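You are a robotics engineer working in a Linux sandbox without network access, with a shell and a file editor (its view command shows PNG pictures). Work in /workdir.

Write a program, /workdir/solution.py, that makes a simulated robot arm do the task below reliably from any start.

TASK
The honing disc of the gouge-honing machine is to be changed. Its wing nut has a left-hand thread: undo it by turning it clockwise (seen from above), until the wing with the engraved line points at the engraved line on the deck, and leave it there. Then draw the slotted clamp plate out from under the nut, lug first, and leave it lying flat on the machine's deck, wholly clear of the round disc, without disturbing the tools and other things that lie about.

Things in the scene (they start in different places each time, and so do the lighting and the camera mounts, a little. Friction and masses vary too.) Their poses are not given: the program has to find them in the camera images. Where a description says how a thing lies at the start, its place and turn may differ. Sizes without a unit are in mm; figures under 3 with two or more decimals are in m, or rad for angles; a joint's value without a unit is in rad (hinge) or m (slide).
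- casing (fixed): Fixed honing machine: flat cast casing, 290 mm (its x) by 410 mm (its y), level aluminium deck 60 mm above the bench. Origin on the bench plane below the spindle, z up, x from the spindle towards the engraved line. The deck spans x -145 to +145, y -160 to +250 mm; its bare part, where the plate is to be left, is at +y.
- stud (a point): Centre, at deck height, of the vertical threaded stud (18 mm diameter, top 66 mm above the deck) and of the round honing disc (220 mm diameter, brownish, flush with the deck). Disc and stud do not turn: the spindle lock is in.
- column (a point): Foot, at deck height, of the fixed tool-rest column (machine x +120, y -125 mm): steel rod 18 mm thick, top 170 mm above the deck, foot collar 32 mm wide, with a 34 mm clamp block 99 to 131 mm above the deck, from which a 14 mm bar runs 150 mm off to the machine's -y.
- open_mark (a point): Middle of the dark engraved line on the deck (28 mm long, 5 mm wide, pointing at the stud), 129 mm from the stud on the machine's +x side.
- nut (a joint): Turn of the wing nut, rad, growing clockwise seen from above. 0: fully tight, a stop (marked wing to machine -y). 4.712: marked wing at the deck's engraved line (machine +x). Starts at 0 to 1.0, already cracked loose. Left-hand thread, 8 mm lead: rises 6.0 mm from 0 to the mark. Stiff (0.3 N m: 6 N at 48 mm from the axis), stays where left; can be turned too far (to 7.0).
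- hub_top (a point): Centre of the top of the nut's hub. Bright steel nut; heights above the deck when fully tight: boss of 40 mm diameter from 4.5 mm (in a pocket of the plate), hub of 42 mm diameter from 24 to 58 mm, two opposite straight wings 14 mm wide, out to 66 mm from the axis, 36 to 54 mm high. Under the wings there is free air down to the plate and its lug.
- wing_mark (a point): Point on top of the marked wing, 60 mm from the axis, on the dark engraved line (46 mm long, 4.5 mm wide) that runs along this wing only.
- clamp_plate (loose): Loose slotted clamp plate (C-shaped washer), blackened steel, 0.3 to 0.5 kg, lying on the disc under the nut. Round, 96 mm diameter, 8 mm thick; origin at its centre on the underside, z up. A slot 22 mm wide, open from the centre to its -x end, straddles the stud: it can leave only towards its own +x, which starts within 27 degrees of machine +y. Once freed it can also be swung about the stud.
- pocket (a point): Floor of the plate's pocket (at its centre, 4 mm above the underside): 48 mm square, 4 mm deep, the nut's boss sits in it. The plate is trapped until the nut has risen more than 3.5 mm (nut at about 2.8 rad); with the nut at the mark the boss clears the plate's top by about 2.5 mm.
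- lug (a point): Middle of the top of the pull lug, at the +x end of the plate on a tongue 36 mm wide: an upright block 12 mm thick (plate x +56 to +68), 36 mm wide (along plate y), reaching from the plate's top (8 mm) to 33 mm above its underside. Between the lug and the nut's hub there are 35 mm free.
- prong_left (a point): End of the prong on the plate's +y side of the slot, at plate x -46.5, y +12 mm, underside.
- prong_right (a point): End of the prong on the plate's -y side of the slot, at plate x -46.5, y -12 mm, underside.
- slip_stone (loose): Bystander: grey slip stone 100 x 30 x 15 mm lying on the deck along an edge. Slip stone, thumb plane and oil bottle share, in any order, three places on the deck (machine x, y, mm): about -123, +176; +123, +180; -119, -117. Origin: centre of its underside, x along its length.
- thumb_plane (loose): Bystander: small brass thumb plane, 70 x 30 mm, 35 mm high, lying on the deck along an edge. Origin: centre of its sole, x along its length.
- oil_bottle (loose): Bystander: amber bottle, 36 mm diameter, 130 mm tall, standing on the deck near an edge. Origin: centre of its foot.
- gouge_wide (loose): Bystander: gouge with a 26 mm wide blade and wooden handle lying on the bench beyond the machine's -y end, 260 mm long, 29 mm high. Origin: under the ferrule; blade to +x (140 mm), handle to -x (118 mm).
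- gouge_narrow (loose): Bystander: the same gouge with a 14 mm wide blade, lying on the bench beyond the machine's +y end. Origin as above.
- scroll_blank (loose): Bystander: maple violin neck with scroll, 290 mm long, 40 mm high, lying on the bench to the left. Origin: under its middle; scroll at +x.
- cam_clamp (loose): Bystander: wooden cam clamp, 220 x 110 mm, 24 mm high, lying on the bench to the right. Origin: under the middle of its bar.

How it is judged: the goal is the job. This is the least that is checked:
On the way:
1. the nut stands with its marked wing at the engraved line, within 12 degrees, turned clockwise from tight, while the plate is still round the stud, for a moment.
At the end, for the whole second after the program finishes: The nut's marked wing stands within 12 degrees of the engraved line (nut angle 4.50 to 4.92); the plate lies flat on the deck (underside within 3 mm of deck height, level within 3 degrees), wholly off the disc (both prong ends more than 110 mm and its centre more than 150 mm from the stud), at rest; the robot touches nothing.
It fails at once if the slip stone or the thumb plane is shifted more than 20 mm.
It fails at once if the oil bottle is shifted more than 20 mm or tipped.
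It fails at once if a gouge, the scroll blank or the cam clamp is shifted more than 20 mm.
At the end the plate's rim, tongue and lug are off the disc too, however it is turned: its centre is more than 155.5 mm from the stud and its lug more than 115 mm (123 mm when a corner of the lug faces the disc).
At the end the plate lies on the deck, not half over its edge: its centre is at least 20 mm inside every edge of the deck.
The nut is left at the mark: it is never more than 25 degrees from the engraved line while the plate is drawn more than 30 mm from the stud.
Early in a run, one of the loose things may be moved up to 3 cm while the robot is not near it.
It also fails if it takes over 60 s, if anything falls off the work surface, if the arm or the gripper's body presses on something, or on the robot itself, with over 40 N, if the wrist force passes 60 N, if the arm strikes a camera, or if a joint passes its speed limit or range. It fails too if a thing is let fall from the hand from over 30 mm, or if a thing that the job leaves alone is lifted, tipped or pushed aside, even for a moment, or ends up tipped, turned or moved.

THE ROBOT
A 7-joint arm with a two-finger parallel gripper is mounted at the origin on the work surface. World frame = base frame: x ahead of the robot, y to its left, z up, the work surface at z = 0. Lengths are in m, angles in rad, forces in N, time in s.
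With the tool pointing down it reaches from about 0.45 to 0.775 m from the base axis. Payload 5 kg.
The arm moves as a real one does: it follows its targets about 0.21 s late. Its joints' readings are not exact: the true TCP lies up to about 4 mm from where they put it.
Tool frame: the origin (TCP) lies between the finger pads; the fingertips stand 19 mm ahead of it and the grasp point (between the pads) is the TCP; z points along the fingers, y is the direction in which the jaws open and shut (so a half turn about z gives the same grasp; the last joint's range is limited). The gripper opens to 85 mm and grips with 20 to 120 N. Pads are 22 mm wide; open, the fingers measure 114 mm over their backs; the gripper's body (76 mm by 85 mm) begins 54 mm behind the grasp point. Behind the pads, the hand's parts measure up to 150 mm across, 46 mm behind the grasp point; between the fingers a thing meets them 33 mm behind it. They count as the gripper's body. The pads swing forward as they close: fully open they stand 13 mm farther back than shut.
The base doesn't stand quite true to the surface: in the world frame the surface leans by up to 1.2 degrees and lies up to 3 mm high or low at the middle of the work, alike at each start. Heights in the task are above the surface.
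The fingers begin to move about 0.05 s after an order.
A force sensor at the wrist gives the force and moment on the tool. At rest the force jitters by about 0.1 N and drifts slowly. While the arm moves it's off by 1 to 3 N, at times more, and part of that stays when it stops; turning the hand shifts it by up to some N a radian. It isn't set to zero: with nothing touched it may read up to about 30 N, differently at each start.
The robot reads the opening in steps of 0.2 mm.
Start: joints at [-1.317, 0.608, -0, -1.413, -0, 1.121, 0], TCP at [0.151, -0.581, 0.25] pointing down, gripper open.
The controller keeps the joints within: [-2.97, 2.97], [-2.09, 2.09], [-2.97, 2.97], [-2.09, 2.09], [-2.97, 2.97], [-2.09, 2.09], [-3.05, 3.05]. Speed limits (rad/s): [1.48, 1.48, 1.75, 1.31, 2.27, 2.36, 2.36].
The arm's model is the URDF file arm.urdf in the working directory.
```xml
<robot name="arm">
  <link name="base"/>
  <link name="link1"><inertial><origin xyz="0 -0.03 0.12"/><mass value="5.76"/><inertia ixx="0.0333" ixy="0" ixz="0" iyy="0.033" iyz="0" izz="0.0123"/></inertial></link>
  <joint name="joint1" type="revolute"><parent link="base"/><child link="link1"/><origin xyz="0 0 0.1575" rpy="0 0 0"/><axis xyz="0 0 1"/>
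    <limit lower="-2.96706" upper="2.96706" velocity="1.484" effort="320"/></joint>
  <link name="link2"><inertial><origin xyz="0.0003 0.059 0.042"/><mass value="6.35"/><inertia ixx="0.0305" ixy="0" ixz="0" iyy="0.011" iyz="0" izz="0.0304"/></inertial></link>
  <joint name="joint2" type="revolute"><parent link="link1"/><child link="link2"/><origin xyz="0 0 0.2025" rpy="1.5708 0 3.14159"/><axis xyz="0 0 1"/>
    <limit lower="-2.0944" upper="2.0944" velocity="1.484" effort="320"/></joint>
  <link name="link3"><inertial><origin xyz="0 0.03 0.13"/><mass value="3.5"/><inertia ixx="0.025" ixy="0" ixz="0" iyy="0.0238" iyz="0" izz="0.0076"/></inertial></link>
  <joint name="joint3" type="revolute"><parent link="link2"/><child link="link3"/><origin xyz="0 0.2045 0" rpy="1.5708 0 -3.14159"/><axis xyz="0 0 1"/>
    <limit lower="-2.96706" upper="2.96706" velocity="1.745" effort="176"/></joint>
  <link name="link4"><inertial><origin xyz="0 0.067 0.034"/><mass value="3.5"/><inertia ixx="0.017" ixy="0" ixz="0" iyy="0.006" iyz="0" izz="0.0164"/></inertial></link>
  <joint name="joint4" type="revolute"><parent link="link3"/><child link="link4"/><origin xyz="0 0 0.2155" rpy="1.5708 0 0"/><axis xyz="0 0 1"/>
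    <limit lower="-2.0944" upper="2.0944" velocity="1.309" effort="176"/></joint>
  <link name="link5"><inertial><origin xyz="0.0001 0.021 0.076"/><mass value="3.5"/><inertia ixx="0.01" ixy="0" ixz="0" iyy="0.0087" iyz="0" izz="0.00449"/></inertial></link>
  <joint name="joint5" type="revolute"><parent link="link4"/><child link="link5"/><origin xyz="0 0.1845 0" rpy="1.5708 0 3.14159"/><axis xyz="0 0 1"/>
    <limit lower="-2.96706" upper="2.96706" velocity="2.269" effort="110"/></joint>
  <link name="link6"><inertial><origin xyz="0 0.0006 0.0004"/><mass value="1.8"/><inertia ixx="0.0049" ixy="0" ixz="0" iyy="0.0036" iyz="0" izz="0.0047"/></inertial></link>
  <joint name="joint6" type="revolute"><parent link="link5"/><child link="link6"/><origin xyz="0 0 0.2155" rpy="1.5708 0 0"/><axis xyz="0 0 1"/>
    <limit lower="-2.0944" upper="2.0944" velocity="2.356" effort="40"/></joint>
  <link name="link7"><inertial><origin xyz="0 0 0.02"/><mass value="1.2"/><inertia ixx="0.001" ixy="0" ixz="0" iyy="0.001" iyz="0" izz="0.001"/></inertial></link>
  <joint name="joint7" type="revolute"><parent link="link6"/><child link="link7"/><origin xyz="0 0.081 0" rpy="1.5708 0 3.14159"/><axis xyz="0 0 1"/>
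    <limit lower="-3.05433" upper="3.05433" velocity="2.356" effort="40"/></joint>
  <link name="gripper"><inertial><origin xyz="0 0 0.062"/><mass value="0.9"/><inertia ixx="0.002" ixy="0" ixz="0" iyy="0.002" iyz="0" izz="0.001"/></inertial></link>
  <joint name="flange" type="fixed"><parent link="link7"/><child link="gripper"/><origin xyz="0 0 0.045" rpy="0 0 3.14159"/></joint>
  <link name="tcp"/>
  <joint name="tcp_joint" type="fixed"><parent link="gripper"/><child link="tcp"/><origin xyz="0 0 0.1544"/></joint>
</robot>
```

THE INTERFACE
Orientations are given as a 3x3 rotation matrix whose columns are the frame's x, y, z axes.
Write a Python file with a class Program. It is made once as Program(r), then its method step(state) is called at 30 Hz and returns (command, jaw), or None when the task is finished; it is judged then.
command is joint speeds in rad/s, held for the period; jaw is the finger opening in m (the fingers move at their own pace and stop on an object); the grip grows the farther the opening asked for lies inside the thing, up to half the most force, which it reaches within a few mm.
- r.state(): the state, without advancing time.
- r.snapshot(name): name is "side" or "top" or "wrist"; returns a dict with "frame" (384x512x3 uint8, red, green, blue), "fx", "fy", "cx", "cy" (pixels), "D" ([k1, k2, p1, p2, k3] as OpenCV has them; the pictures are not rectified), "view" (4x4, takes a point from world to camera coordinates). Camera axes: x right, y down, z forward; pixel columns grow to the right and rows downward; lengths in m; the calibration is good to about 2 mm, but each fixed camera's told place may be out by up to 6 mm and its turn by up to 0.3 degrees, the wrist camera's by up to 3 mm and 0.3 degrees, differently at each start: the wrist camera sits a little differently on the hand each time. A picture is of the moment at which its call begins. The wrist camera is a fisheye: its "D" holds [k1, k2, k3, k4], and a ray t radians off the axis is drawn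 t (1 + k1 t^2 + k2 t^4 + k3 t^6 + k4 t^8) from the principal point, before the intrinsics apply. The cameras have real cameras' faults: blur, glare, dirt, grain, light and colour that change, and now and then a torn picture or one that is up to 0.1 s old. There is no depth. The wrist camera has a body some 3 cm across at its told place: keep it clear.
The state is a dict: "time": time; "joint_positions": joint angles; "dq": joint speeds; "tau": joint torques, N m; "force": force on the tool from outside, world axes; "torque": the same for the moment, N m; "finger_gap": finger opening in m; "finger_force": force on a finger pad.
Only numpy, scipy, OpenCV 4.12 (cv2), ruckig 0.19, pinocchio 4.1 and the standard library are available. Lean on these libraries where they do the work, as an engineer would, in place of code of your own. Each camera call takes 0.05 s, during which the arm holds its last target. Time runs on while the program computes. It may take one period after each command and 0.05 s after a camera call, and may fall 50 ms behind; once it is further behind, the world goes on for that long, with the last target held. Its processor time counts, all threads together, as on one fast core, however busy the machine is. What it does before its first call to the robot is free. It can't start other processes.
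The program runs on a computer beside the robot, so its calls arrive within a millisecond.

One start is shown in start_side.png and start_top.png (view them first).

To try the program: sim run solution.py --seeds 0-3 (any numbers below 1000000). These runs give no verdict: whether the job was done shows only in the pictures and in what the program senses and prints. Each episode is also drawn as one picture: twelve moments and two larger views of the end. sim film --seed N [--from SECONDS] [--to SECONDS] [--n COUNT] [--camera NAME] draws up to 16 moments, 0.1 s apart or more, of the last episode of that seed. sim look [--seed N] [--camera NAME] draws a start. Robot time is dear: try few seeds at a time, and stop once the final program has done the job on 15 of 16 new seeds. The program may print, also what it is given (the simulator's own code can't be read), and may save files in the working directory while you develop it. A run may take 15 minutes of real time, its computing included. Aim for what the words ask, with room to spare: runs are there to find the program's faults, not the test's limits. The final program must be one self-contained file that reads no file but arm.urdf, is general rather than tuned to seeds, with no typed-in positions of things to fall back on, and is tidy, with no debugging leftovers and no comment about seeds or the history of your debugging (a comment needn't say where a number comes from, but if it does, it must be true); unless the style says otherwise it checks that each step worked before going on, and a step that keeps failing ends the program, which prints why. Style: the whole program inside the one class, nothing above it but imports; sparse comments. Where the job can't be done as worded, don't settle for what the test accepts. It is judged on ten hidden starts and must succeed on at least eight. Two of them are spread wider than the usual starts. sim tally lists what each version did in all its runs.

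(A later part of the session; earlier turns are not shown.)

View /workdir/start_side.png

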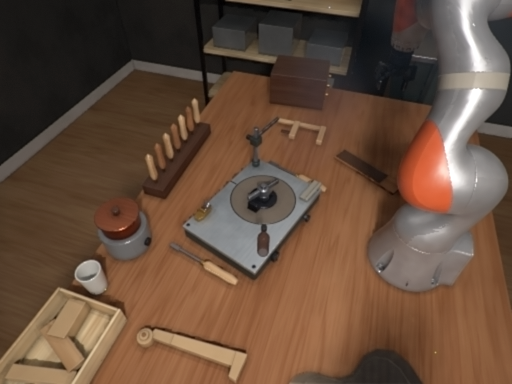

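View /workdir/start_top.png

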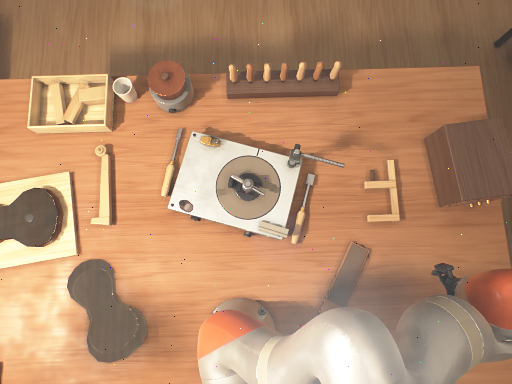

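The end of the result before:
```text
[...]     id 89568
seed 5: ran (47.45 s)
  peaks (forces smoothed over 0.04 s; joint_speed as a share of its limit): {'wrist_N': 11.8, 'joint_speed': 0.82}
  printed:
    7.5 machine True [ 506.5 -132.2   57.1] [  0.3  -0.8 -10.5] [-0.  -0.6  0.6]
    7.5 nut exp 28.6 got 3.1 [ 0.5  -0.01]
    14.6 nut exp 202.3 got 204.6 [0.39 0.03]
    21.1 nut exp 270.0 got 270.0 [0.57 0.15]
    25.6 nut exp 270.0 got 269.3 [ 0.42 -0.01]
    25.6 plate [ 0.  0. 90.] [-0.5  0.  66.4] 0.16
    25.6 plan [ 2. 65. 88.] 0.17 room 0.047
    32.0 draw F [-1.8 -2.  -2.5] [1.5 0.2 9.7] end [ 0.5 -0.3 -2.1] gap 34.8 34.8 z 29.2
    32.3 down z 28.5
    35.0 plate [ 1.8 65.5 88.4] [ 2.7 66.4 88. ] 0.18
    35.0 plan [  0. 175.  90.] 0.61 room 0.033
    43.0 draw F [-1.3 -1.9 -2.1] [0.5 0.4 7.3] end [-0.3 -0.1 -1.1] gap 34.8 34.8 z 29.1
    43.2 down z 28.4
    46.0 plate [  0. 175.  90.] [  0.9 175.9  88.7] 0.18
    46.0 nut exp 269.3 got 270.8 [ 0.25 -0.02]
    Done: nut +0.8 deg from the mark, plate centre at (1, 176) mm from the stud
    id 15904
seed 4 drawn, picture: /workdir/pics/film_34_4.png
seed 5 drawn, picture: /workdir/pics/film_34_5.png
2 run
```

```bash
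cd /workdir; sim run solution.py --seeds 100-103; sim run solution.py --seeds 104-107
```

```text
seed 100: ran (39.02 s, 0.12 s of it while the program computed)
  peaks (forces smoothed over 0.04 s; joint_speed as a share of its limit): {'wrist_N': 11.9, 'joint_speed': 0.82}
  printed:
    Done: nut +0.0 deg from the mark, plate centre at (3, 177) mm from the stud
seed 101: ran (39.01 s, 0.11 s of it while the program computed)
  peaks (forces smoothed over 0.04 s; joint_speed as a share of its limit): {'wrist_N': 11.42, 'joint_speed': 0.82}
  printed:
    Done: nut -0.7 deg from the mark, plate centre at (1, 177) mm from the stud
seed 102: ran (39.0 s, 0.1 s of it while the program computed)
  peaks (forces smoothed over 0.04 s; joint_speed as a share of its limit): {'wrist_N': 15.35, 'joint_speed': 0.82}
  printed:
    Done: nut -0.7 deg from the mark, plate centre at (2, 176) mm from the stud
seed 103: ran (39.26 s, 0.12 s of it while the program computed)
  peaks (forces smoothed over 0.04 s; joint_speed as a share of its limit): {'wrist_N': 16.67, 'joint_speed': 0.82}
  printed:
    Done: nut +0.0 deg from the mark, plate centre at (2, 177) mm from the stud
seed 100 drawn, picture: /workdir/pics/film_38_100.png
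seed 101 drawn, picture: /workdir/pics/film_38_101.png
seed 102 drawn, picture: /workdir/pics/film_38_102.png
seed 103 drawn, picture: /workdir/pics/film_38_103.png
4 run
seed 104: ran (38.92 s, 0.05 s of it while the program computed)
  peaks (forces smoothed over 0.04 s; joint_speed as a share of its limit): {'wrist_N': 10.78, 'joint_speed': 0.82}
  printed:
    Done: nut -0.7 deg from the mark, plate centre at (1, 177) mm from the stud
seed 105: ran (39.22 s, 0.05 s of it while the program computed)
  peaks (forces smoothed over 0.04 s; joint_speed as a share of its limit): {'wrist_N': 12.65, 'joint_speed': 0.82}
  printed:
    Done: nut -1.5 deg from the mark, plate centre at (1, 175) mm from the stud
seed 106: ran (38.48 s, 0.05 s of it while the program computed)
  peaks (forces smoothed over 0.04 s; joint_speed as a share of its limit): {'wrist_N': 10.05, 'joint_speed': 0.82}
  printed:
    Done: nut -0.7 deg from the mark, plate centre at (2, 177) mm from the stud
seed 107: ran (39.0 s)
  peaks (forces smoothed over 0.04 s; joint_speed as a share of its limit): {'wrist_N': 12.31, 'joint_speed': 0.82}
  printed:
    Done: nut +0.0 deg from the mark, plate centre at (2, 177) mm from the stud
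seed 104 drawn, picture: /workdir/pics/film_42_104.png
seed 105 drawn, picture: /workdir/pics/film_42_105.png
seed 106 drawn, picture: /workdir/pics/film_42_106.png
seed 107 drawn, picture: /workdir/pics/film_42_107.png
4 run
```

```bash
cd /workdir; cat > ends.py <<'E'
import cv2,glob,sys,numpy as np
t=[]
for n in range(int(sys.argv[1]),int(sys.argv[1])+8):
    im=cv2.imread(glob.glob(f'pics/film_*_{n}.png')[-1])
    z=lambda a:cv2.resize(a[55:175,90:220],(260,225),interpolation=cv2.INTER_CUBIC)
    t.append(np.hstack([np.vstack([z(im[:225,:300]),z(im[450:675,900:])]),im[675:1125,:600]]))
cv2.imwrite('m.png',np.vstack([np.hstack(t[i:i+2]) for i in range(0,8,2)]))
E
python3 ends.py 100
```

View /workdir/m.png

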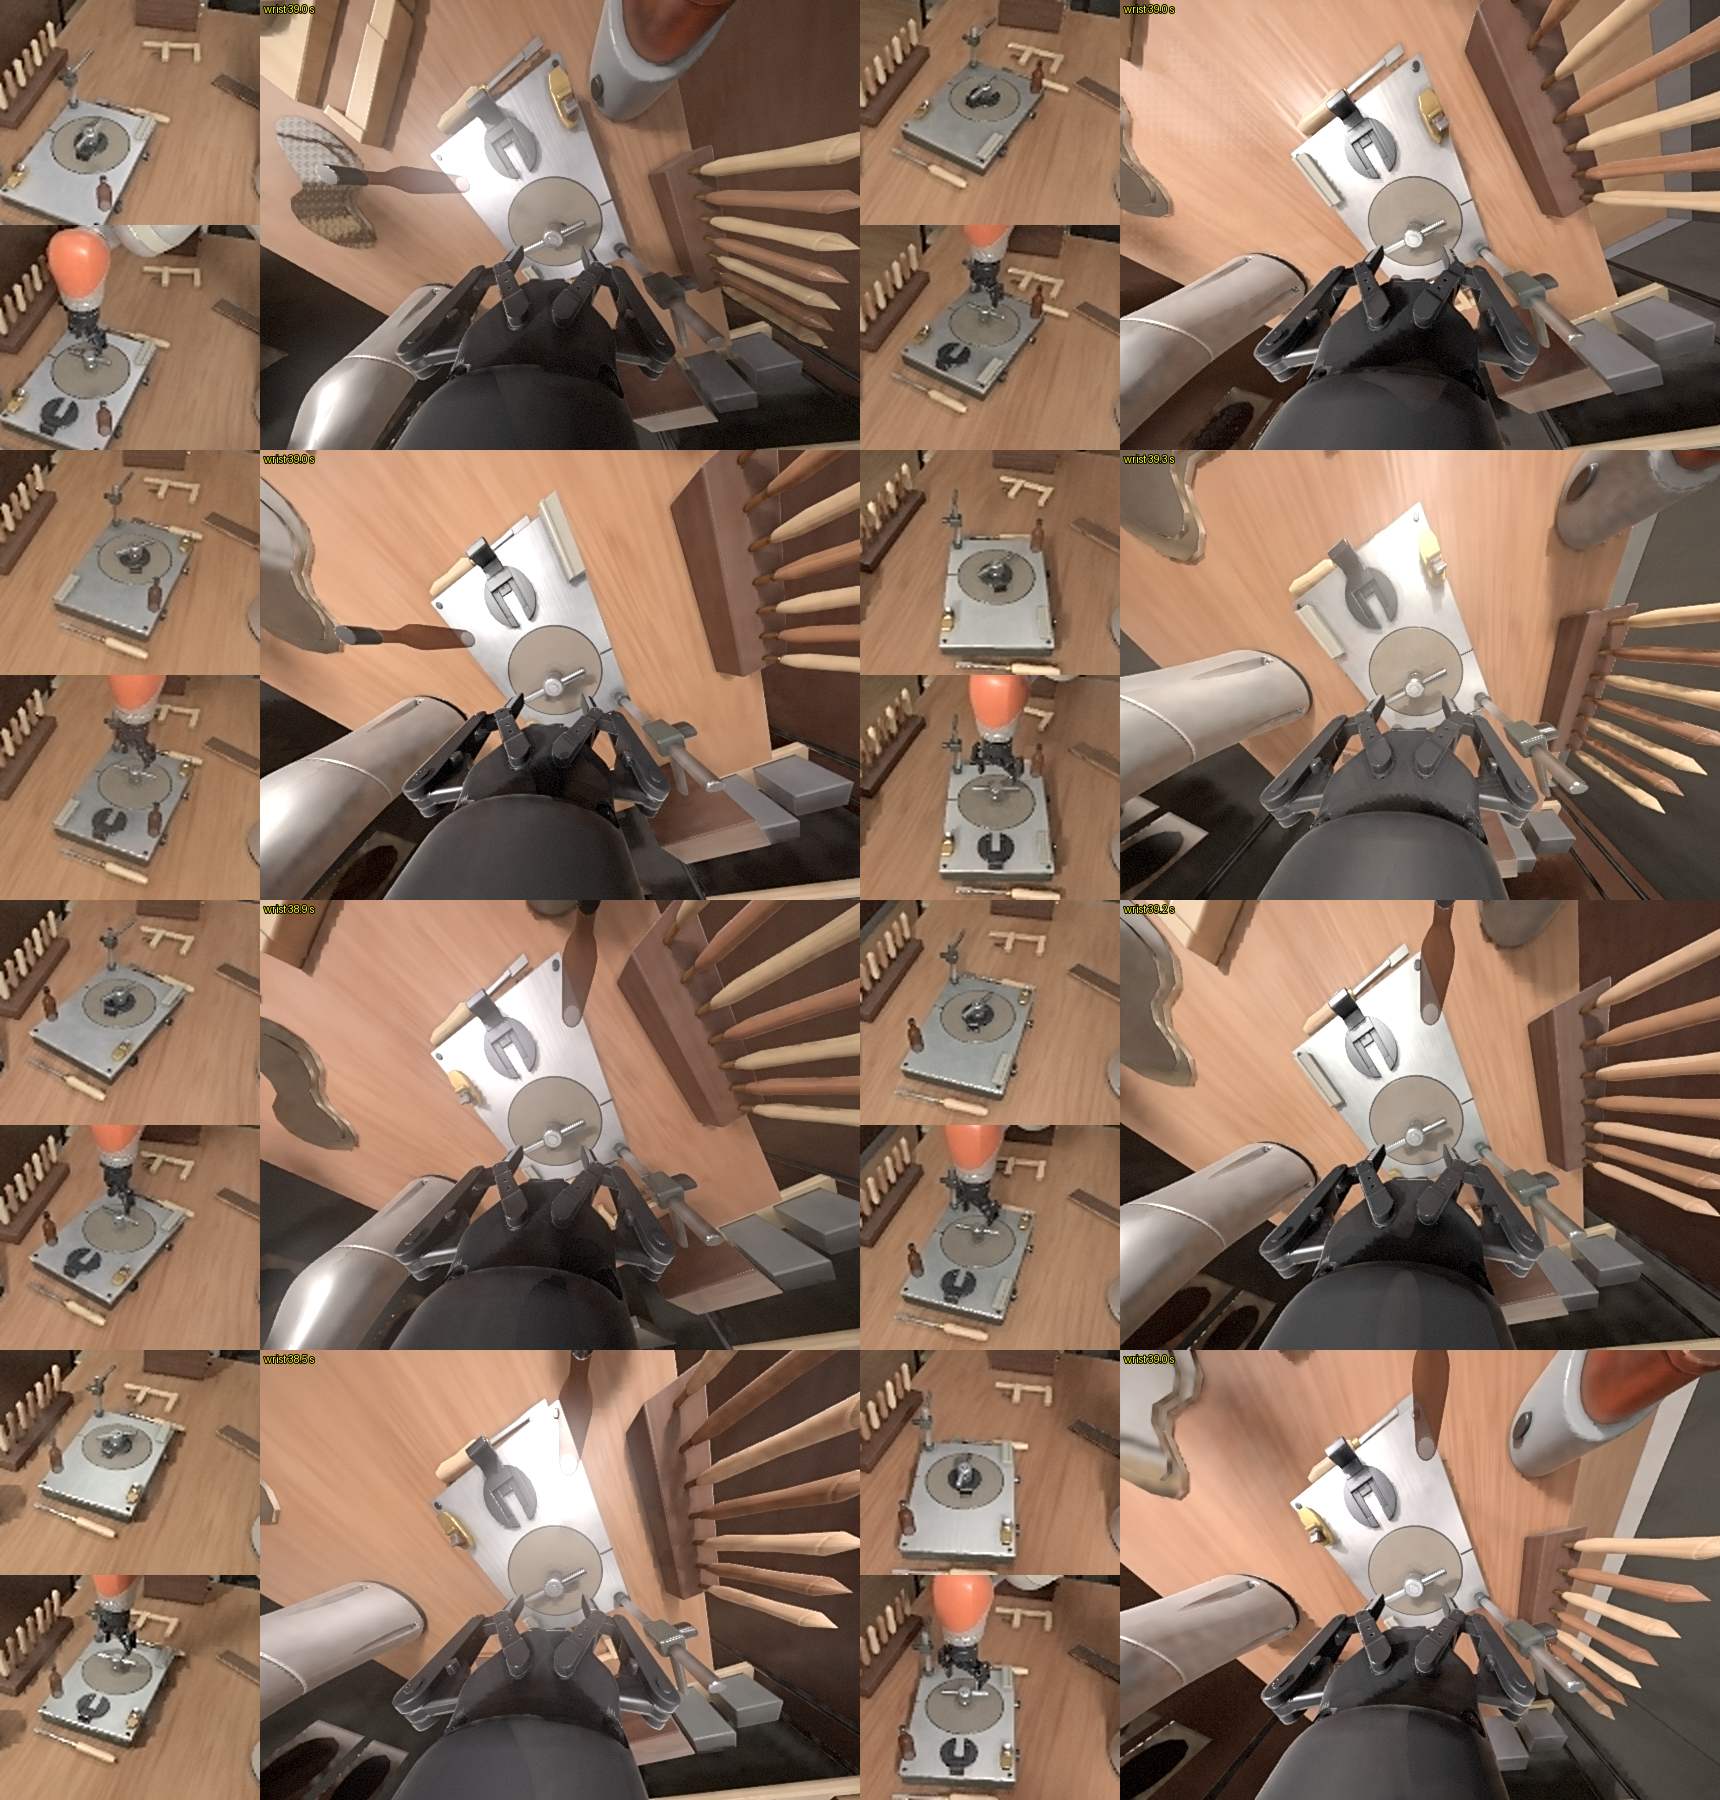

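```bash
cd /workdir; sim run solution.py --seeds 108-111 | grep -v drawn; sim run solution.py --seeds 112-115 | grep -v drawn; python3 ends.py 108; sim tally
```

View /workdir/m.png

```bash
cd /workdir; sed -n 1,275p solution.py
```

```text
seed 108: ran (39.02 s, 0.05 s of it while the program computed)
  peaks (forces smoothed over 0.04 s; joint_speed as a share of its limit): {'wrist_N': 10.16, 'joint_speed': 0.82}
  printed:
    Done: nut -0.7 deg from the mark, plate centre at (2, 177) mm from the stud
seed 109: ran (38.93 s)
  peaks (forces smoothed over 0.04 s; joint_speed as a share of its limit): {'wrist_N': 12.76, 'joint_speed': 0.82}
  printed:
    Done: nut +0.0 deg from the mark, plate centre at (1, 176) mm from the stud
seed 110: stopped at 33.79 s: the force at the wrist passed 60 N (33.79 s, 0.05 s of it while the program computed)
  peaks (forces smoothed over 0.04 s; joint_speed as a share of its limit): {'wrist_N': 61.54, 'joint_speed': 0.82}
  printed:
    The hand met something at 33.7 s and backs off
seed 111: ran (47.82 s, 0.1 s of it while the program computed)
  peaks (forces smoothed over 0.04 s; joint_speed as a share of its limit): {'wrist_N': 15.55, 'joint_speed': 0.82}
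  printed:
    Done: nut -0.7 deg from the mark, plate centre at (0, 175) mm from the stud
4 run
seed 112: ran (39.18 s, 0.05 s of it while the program computed)
  peaks (forces smoothed over 0.04 s; joint_speed as a share of its limit): {'wrist_N': 11.78, 'joint_speed': 0.82}
  printed:
    Done: nut -0.7 deg from the mark, plate centre at (1, 177) mm from the stud
seed 113: ran (39.0 s, 0.1 s of it while the program computed)
  peaks (forces smoothed over 0.04 s; joint_speed as a share of its limit): {'wrist_N': 10.86, 'joint_speed': 0.82}
  printed:
    Done: nut -0.7 deg from the mark, plate centre at (1, 177) mm from the stud
seed 114: ran (39.27 s)
  peaks (forces smoothed over 0.04 s; joint_speed as a share of its limit): {'wrist_N': 12.03, 'joint_speed': 0.82}
  printed:
    Done: nut -1.5 deg from the mark, plate centre at (1, 176) mm from the stud
seed 115: ran (39.08 s, 0.05 s of it while the program computed)
  peaks (forces smoothed over 0.04 s; joint_speed as a share of its limit): {'wrist_N': 13.26, 'joint_speed': 0.82}
  printed:
    Done: nut -0.7 deg from the mark, plate centre at (2, 175) mm from the stud
4 run
version 1, probe.py: 4 runs, on seeds 1-4; peak wrist force 0 N, highest fall 0 mm, largest shift of a thing to be left alone 0 mm
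version 2, base.py: 4 runs, on seeds 1,4-6; peak wrist force 2 N, highest fall 0 mm, largest shift of a thing to be left alone 0 mm
version 3, probe.py: 20 runs, on seeds 7-26; peak wrist force 0 N, highest fall 0 mm, largest shift of a thing to be left alone 0 mm
version 4, dev.py: 2 runs, on seeds 4-5; peak wrist force 11 N, highest fall 0 mm, largest shift of a thing to be left alone 0 mm
version 5, dev.py: 2 runs, on seeds 14,26; peak wrist force 14 N, highest fall 0 mm, largest shift of a thing to be left alone 0 mm
version 6, forced.py: 2 runs, on seeds 4-5; peak wrist force 12 N, highest fall 0 mm, largest shift of a thing to be left alone 0 mm
version 7, solution.py as it stands: 16 runs, on seeds 100-115; peak wrist force 62 N, highest fall 0 mm, largest shift of a thing to be left alone 0 mm
```

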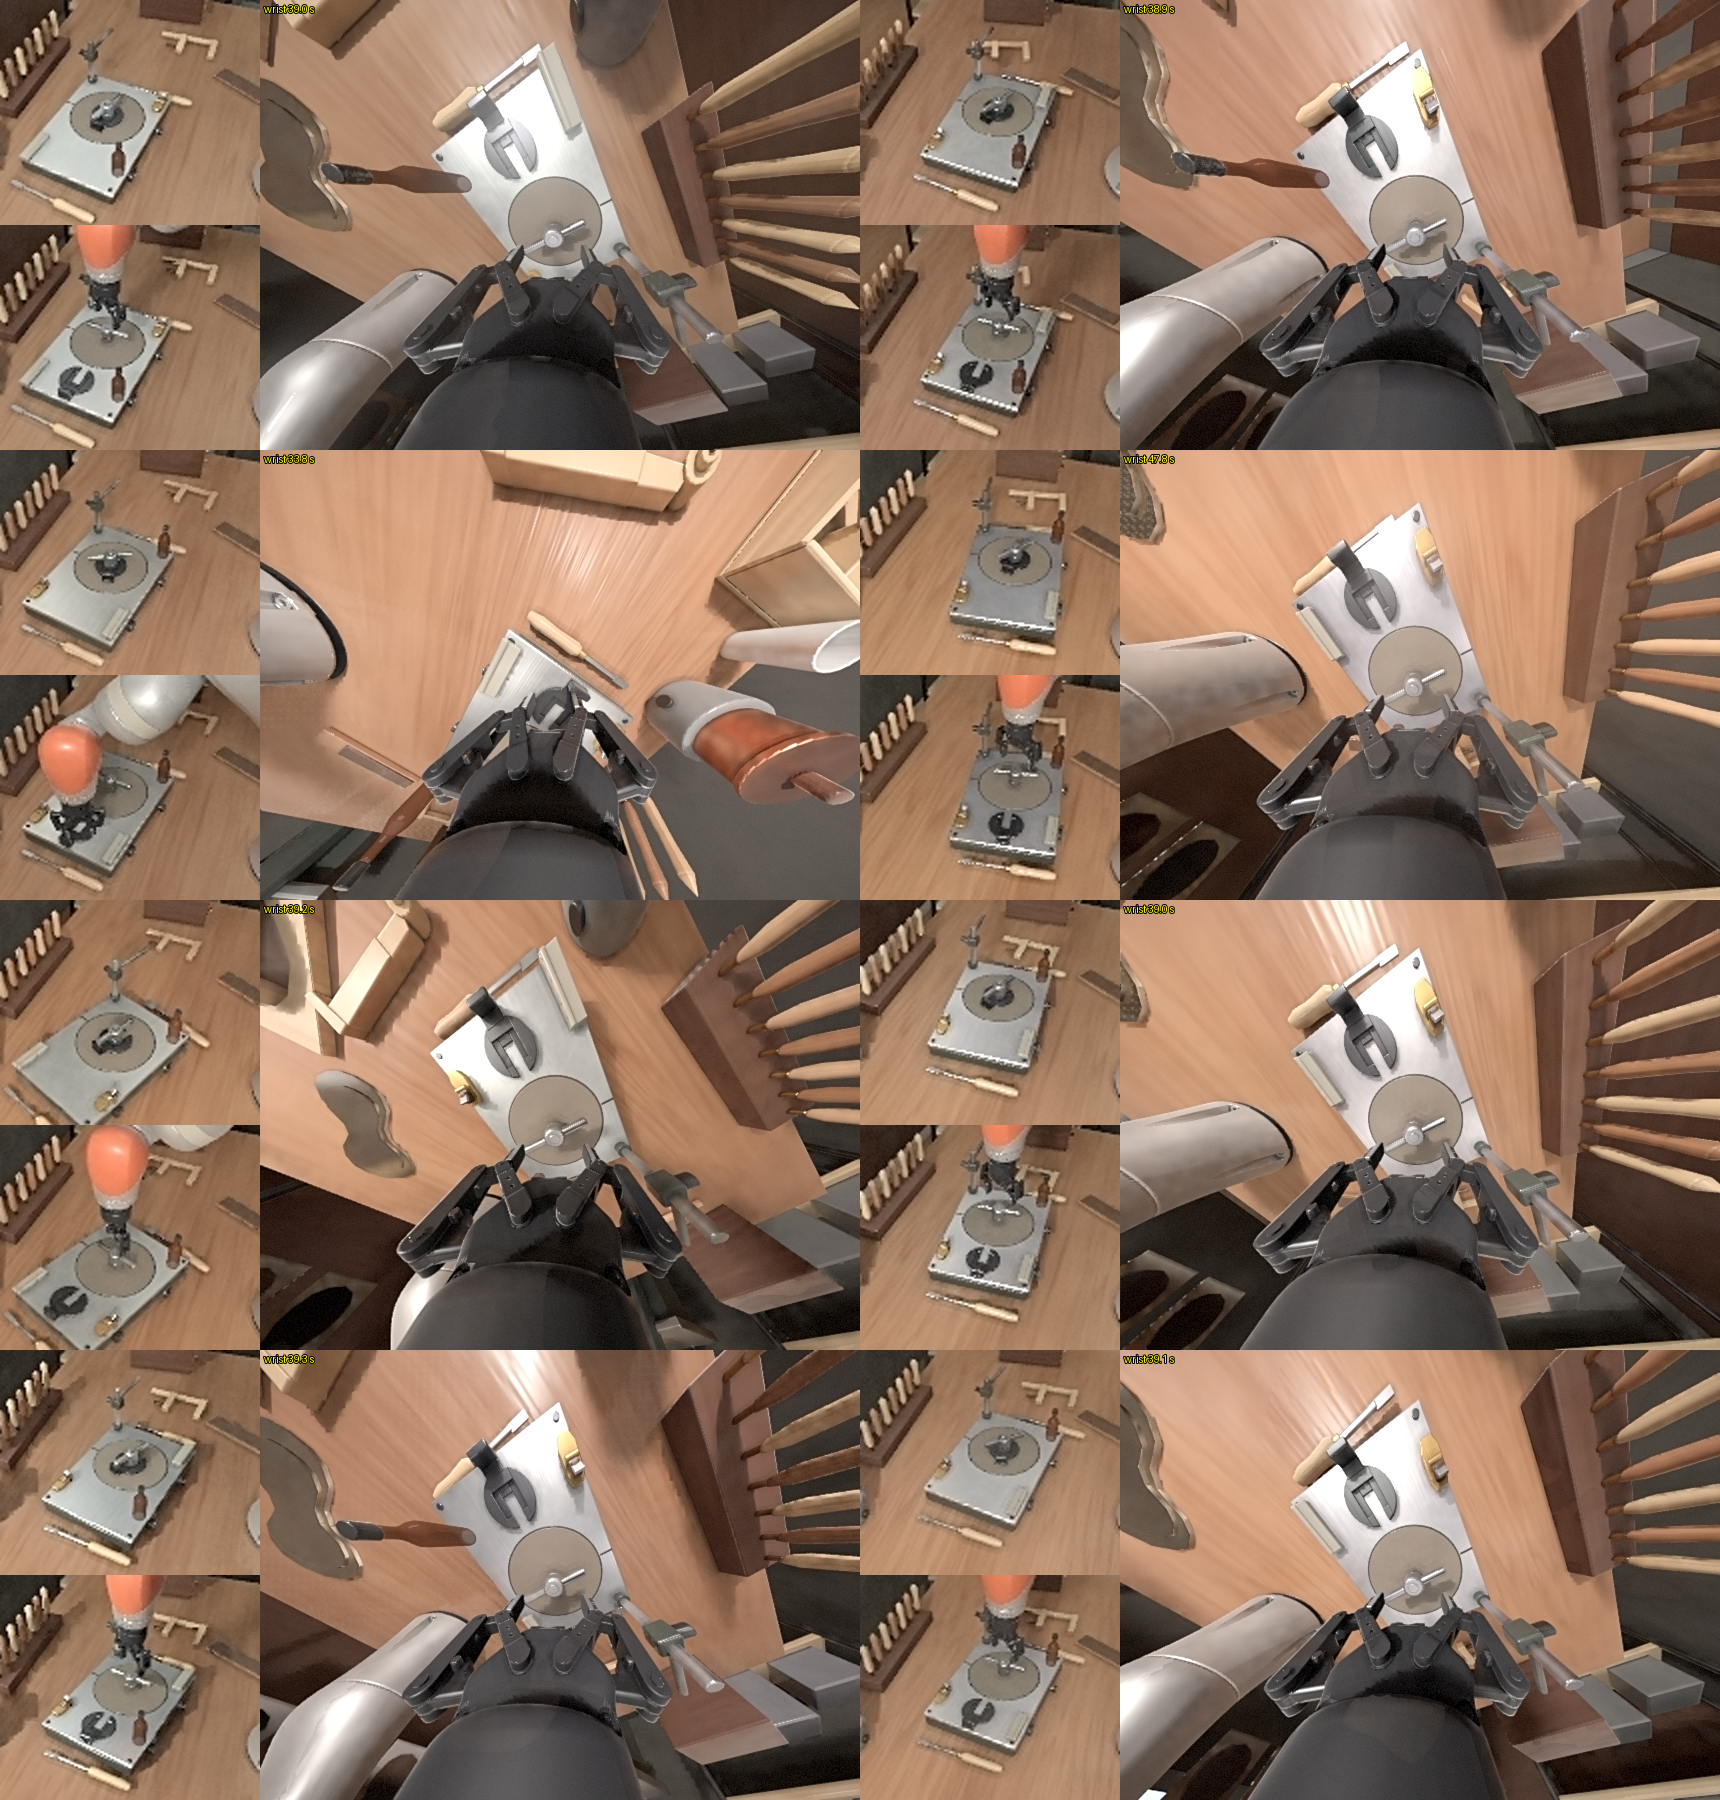

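```text
import itertools

import cv2
import numpy as np
import pinocchio as pin
from ruckig import InputParameter, Ruckig, Trajectory
from scipy.optimize import least_squares
from scipy.spatial import cKDTree


class Program:
    """Turns the wing nut to the mark with the open fingers, then slides the plate out by its lug.

    Poses are in the machine's frame, with the origin at the foot of the stud.
    Hand pose: (x, y, z, yaw of the camera's side, lean away from that side).
    Plate pose: (x, y, heading of the lug).
    """

    class Failed(Exception):
        pass

    DT = 1 / 30
    SPEED_LIMIT = np.array([1.48, 1.48, 1.75, 1.31, 2.27, 2.36, 2.36])
    JOINT_LIMIT = np.array([2.97, 2.09, 2.97, 2.09, 2.97, 2.09, 3.05])
    ROLL_RANGE = 2.95

    DECK_HEIGHT = 0.060
    NUT_MARK = 1.5 * np.pi
    NUT_TOLERANCE = np.radians(5)
    NUT_RISE = 0.008 / (2 * np.pi)
    LUG_OFFSET = 0.062
    LUG_WIDTH = 0.036
    PARK_Y = 0.175

    LOOK_Z, FORK_Z, GRIP_Z = 0.105, 0.048, 0.029
    LOOK_YAW = np.radians(62)
    JAW_OPEN, JAW_FORK, JAW_LUG, JAW_GRIP = 0.085, 0.068, 0.054, 0.026

    # Silhouette of the open hand in the wrist picture, in pixels.
    HAND = np.array([[105, 384], [105, 285], [140, 232], [178, 226], [198, 208], [215, 212],
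                     [213, 250], [278, 250], [276, 212], [294, 208], [312, 228], [345, 234],
                     [378, 295], [378, 384]], np.int32)

    def __init__(self, r):
        cv2.setNumThreads(1)
        self.r = r
        self.model = pin.buildModelFromUrdf("arm.urdf")
        self.data = self.model.createData()
        self.tcp = self.model.getFrameId("tcp")
        self.machine = np.eye(4)
        self.mount = np.eye(4)
        self.pose = None
        self.free_force = np.zeros(3)
        self.jaw = self.JAW_OPEN
        self.state = r.state()
        self.q = np.array(self.state["joint_positions"])
        self.script = self.job()

    def step(self, state):
        self.state = state
        try:
            target = next(self.script)
        except StopIteration:
            return None
        except self.Failed as reason:
            print(f"Stopped at {state['time']:.1f} s: {reason}")
            return None
        speed = (target - self.q) / self.DT
        speed /= max(1, np.max(np.abs(speed) / (0.9 * self.SPEED_LIMIT)))
        self.q = self.q + speed * self.DT
        return speed, self.jaw

    # ---- The job: generators that yield one joint target per period ----

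    def job(self):
        shots = yield from self.survey()
        nut = yield from self.read_nut(shots, 0.5)
        for _ in range(3):
            nut = yield from self.undo_nut(nut)
            shots = yield from self.look_round([-self.LOOK_YAW, 0, self.LOOK_YAW])
            nut = yield from self.read_nut(shots, nut)
            if abs(nut - self.NUT_MARK) < self.NUT_TOLERANCE:
                break
        else:
            raise self.Failed("the nut does not stay at the mark")
        plate, shots = yield from self.remove_plate(shots)
        nut = yield from self.read_nut(shots, nut)
        if abs(nut - self.NUT_MARK) > 1.6 * self.NUT_TOLERANCE:
            raise self.Failed("the nut left the mark while the plate was drawn")
        print(f"Done: nut {np.degrees(nut - self.NUT_MARK):+.1f} deg from the mark, "
              f"plate centre at ({plate[0] * 1e3:.0f}, {plate[1] * 1e3:.0f}) mm from the stud")

    def survey(self):
        for _ in range(3):
            if not self.find_machine(self.picture("top")):
                yield from self.wait(0.3)
                continue
            yaws = self.neutral_yaw() + np.radians([-120, 0, 120])
            yield from self.swing([0, 0, 0.26, yaws[0], 0])
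            shots = yield from self.look_round(yaws)
            if self.fit_machine(shots):
                return shots
            shots = yield from self.look_round(yaws[::-1] - 0.5)
            if self.fit_machine(shots):
                return shots
            raise self.Failed("the wrist pictures do not match the machine's outline")
        raise self.Failed("the machine was not found in the top picture")

    def look_round(self, yaws):
        shots = []
        for yaw in yaws:
            yield from self.swing([0, 0, self.LOOK_Z, yaw, 0])
            shots.append((yield from self.look()))
        return shots

    def look(self):
        self.jaw = self.JAW_OPEN
        yield from self.wait(0.47)
        return self.picture("wrist")

    def read_nut(self, shots, expected):
        nut = self.find_nut(shots, expected)
        if nut is None:
            shots = yield from self.look_round(self.neutral_yaw() + np.array([0.8, -0.8]))
            nut = self.find_nut(shots, expected)
        if nut is None:
            raise self.Failed("the nut's marked wing was not found")
        return nut

    def undo_nut(self, nut):
        for _ in range(5):
            expected = yield from self.stroke(nut)
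            shot = yield from self.look()
            nut = yield from self.read_nut([shot], expected)
            if abs(nut - self.NUT_MARK) < self.NUT_TOLERANCE:
                return nut
        raise self.Failed("the nut does not come to the mark")

    def stroke(self, nut):
        """Pushes both wings towards the mark as far as the wrist rolls; returns the nut's turn."""
        sense = np.sign(self.NUT_MARK - nut)
        half_gap, half_pad, half_wing, slack = self.JAW_FORK / 2, 0.011, 0.007, 0.25
        lag = np.arctan2(half_pad, half_gap) + np.arcsin(half_wing / np.hypot(half_pad, half_gap))
        neutral = self.neutral_yaw()
        # Wrist rolls, counted in the sense of the stroke.
        entry = (sense * (neutral + nut) - lag - slack + self.ROLL_RANGE) % np.pi - self.ROLL_RANGE
        end = min(entry + slack + abs(self.NUT_MARK - nut), self.ROLL_RANGE)
        travel = max(0, end - entry - slack)
        low = [0, 0, self.FORK_Z + self.NUT_RISE * nut, neutral - sense * entry, 0]
        goal = [0, 0, low[2] + self.NUT_RISE * sense * travel, neutral - sense * end, 0]

        self.jaw = self.JAW_FORK
        yield from self.swing([0, 0, self.LOOK_Z - 0.015, *low[3:]])
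        if (yield from self.glide(low, 1.1, limit=12)):
            yield from self.swing(goal, pace=0.65, limit=30)
            yield from self.wait(0.3)
            nut += sense * max(0, abs(self.pose[3] - low[3]) - slack)
            yield from self.swing(self.pose + [0, 0, 0, sense * 0.15, 0])
        yield from self.swing(self.at_height(self.LOOK_Z))
        return nut

    def remove_plate(self, shots):
        obstacles = self.find_obstacles(shots[-1])
        plate = self.find_plate(shots, [0, 0, np.pi / 2], 0.006)
        for _ in range(3):
            path, lean = self.plan_draw(plate, obstacles)
            if (yield from self.grasp(self.hand_on(plate, lean))):
                plate = yield from self.draw(path, lean)
                yield from self.set_down()
            self.jaw = self.JAW_LUG
            yield from self.wait(0.4)
            yield from self.glide(self.at_height(self.LOOK_Z), 0.7)
            yield from self.glide([0, 0, self.LOOK_Z, self.LOOK_YAW, 0], 1.2)
            shots = [(yield from self.look())]
            plate = self.find_plate(shots, plate, 0.018)
            if abs(plate[1] - self.PARK_Y) < 0.012 and abs(plate[0]) < 0.06:
                return plate, shots
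        raise self.Failed("the plate could not be drawn clear of the disc")

    def grasp(self, hand):
        self.jaw = self.JAW_LUG
        yield from self.swing([*hand[:2], self.LOOK_Z, *hand[3:]])
        if not (yield from self.glide(hand, 1.7, limit=12)):
            return False
        yield from self.wait(0.4)
        self.free_force = self.force()
        self.jaw = self.JAW_GRIP
        yield from self.wait(0.6)
        return self.holding()

    def holding(self):
        return abs(self.state["finger_gap"] - self.LUG_WIDTH) < 0.004

    def draw(self, path, lean):
        """Slides the plate, giving way to the deck, nut and stud; returns how far it got."""
        give = np.zeros(5)
        knots = np.linspace(0, 1, len(path))
        for share in self.ramp(1 + np.linalg.norm(path[-1, :2] - path[0, :2]) / 0.045):
            plate = np.array([np.interp(share, knots, column) for column in path.T])
            force = self.force() - self.free_force
            if np.linalg.norm(force) > 30 or not self.holding():
                break
            for axis in np.array([[-np.sin(plate[2]), np.cos(plate[2]), 0], [0, 0, 1]]):
                push = force @ axis
                give[:3] += axis * (push - np.clip(push, -4, 4)) * 1.2e-4 * self.DT
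            yield self.aim(self.hand_on(plate, lean) + give)
        yield from self.wait(0.3)
        return plate

    def set_down(self):
        for _ in range(60):
            if self.force()[2] - self.free_force[2] > 4:
                return
            yield self.aim(self.at_height(self.pose[2] - 0.003 * self.DT))
        raise self.Failed("the deck was not felt under the plate")

    # ---- Planning the plate's way ----

    def hand_on(self, plate, lean):
        lug = plate[:2] + self.LUG_OFFSET * self.unit(plate[2])
        return np.array([*lug, self.GRIP_Z, plate[2], lean])

    def plate_path(self, plate, park_x):
        """Draws the plate out and swings it towards its place, the slot in line with the stud."""
        near, far = plate[:2] @ self.unit(plate[2]), np.hypot(park_x, self.PARK_Y)
        share = np.linspace(0, 1, 41)
        swung = self.ease(share / 0.45)
        heading = plate[2] + swung * (np.arctan2(self.PARK_Y, park_x) - plate[2])
        centre = (near + share * (far - near))[:, None] * self.unit(heading)
        centre += np.outer(1 - swung, plate[:2] - near * self.unit(plate[2]))
        return np.c_[centre, heading]

    def plan_draw(self, plate, obstacles):
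        """Picks the plainest way with room, or else the longest part of one that is in reach.

        Leaning keeps the wrist away from the base; a steep lean needs the lug clear of the nut.
        """
        leans = np.radians([0, 10, 35] if np.hypot(*plate[:2]) > 0.055 else [0, 10])
        options = []
        for park_x, lean in itertools.product(np.linspace(-0.03, 0.03, 7), leans):
            path = self.plate_path(plate, park_x)
            room = min(self.clearance(path, lean, *obstacles), 0.025)
            options.append((room, 10 * abs(park_x) + 4 * lean - 100 * room, path, lean))
        enough = max(0, max(option[0] for option in options) - 0.008)
        parts = []
        for room, _, path, lean in sorted(options, key=lambda option: option[1]):
            if room > enough:
                part = self.reachable_part(path, lean)
                if len(part) == len(path):
                    return path, lean
                if len(part) > 5:
                    parts.append((part[:len(path) * 2 // 3], lean))
        if not parts:
            raise self.Failed("there is no free way for the plate within the arm's reach")
        return max(parts, key=lambda part: len(part[0]))

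    def reachable_part(self, path, lean):
        for index, plate in enumerate(path):
            if self.solve(self.hand_on(plate, lean), margin=0.028) is None:
                return path[:index]
        return path

    def clearance(self, path, lean, every, tall):
        lug = self.LUG_OFFSET
        # Circles (x, y, radius) in the plate's frame that cover the plate and the hand.
        low = [(0, 0, 0.048), (lug, 0.03, 0.018), (lug, -0.03, 0.018)]
        high = [(lug - 0.05 * lean, side * 0.055, 0.02) for side in (-1, 1)]
        high.append((lug - 0.1 * lean, 0, 0.045))
        along, across = self.unit(path[:, 2]), self.unit(path[:, 2] + np.pi / 2)
        return min(tree.query(path[:, :2] + x * along + y * across)[0].min() - radius
                   for tree, circles in ((every, low), (tall, high)) for x, y, radius in circles)

    # ---- Motion ----

    def neutral_yaw(self):
```

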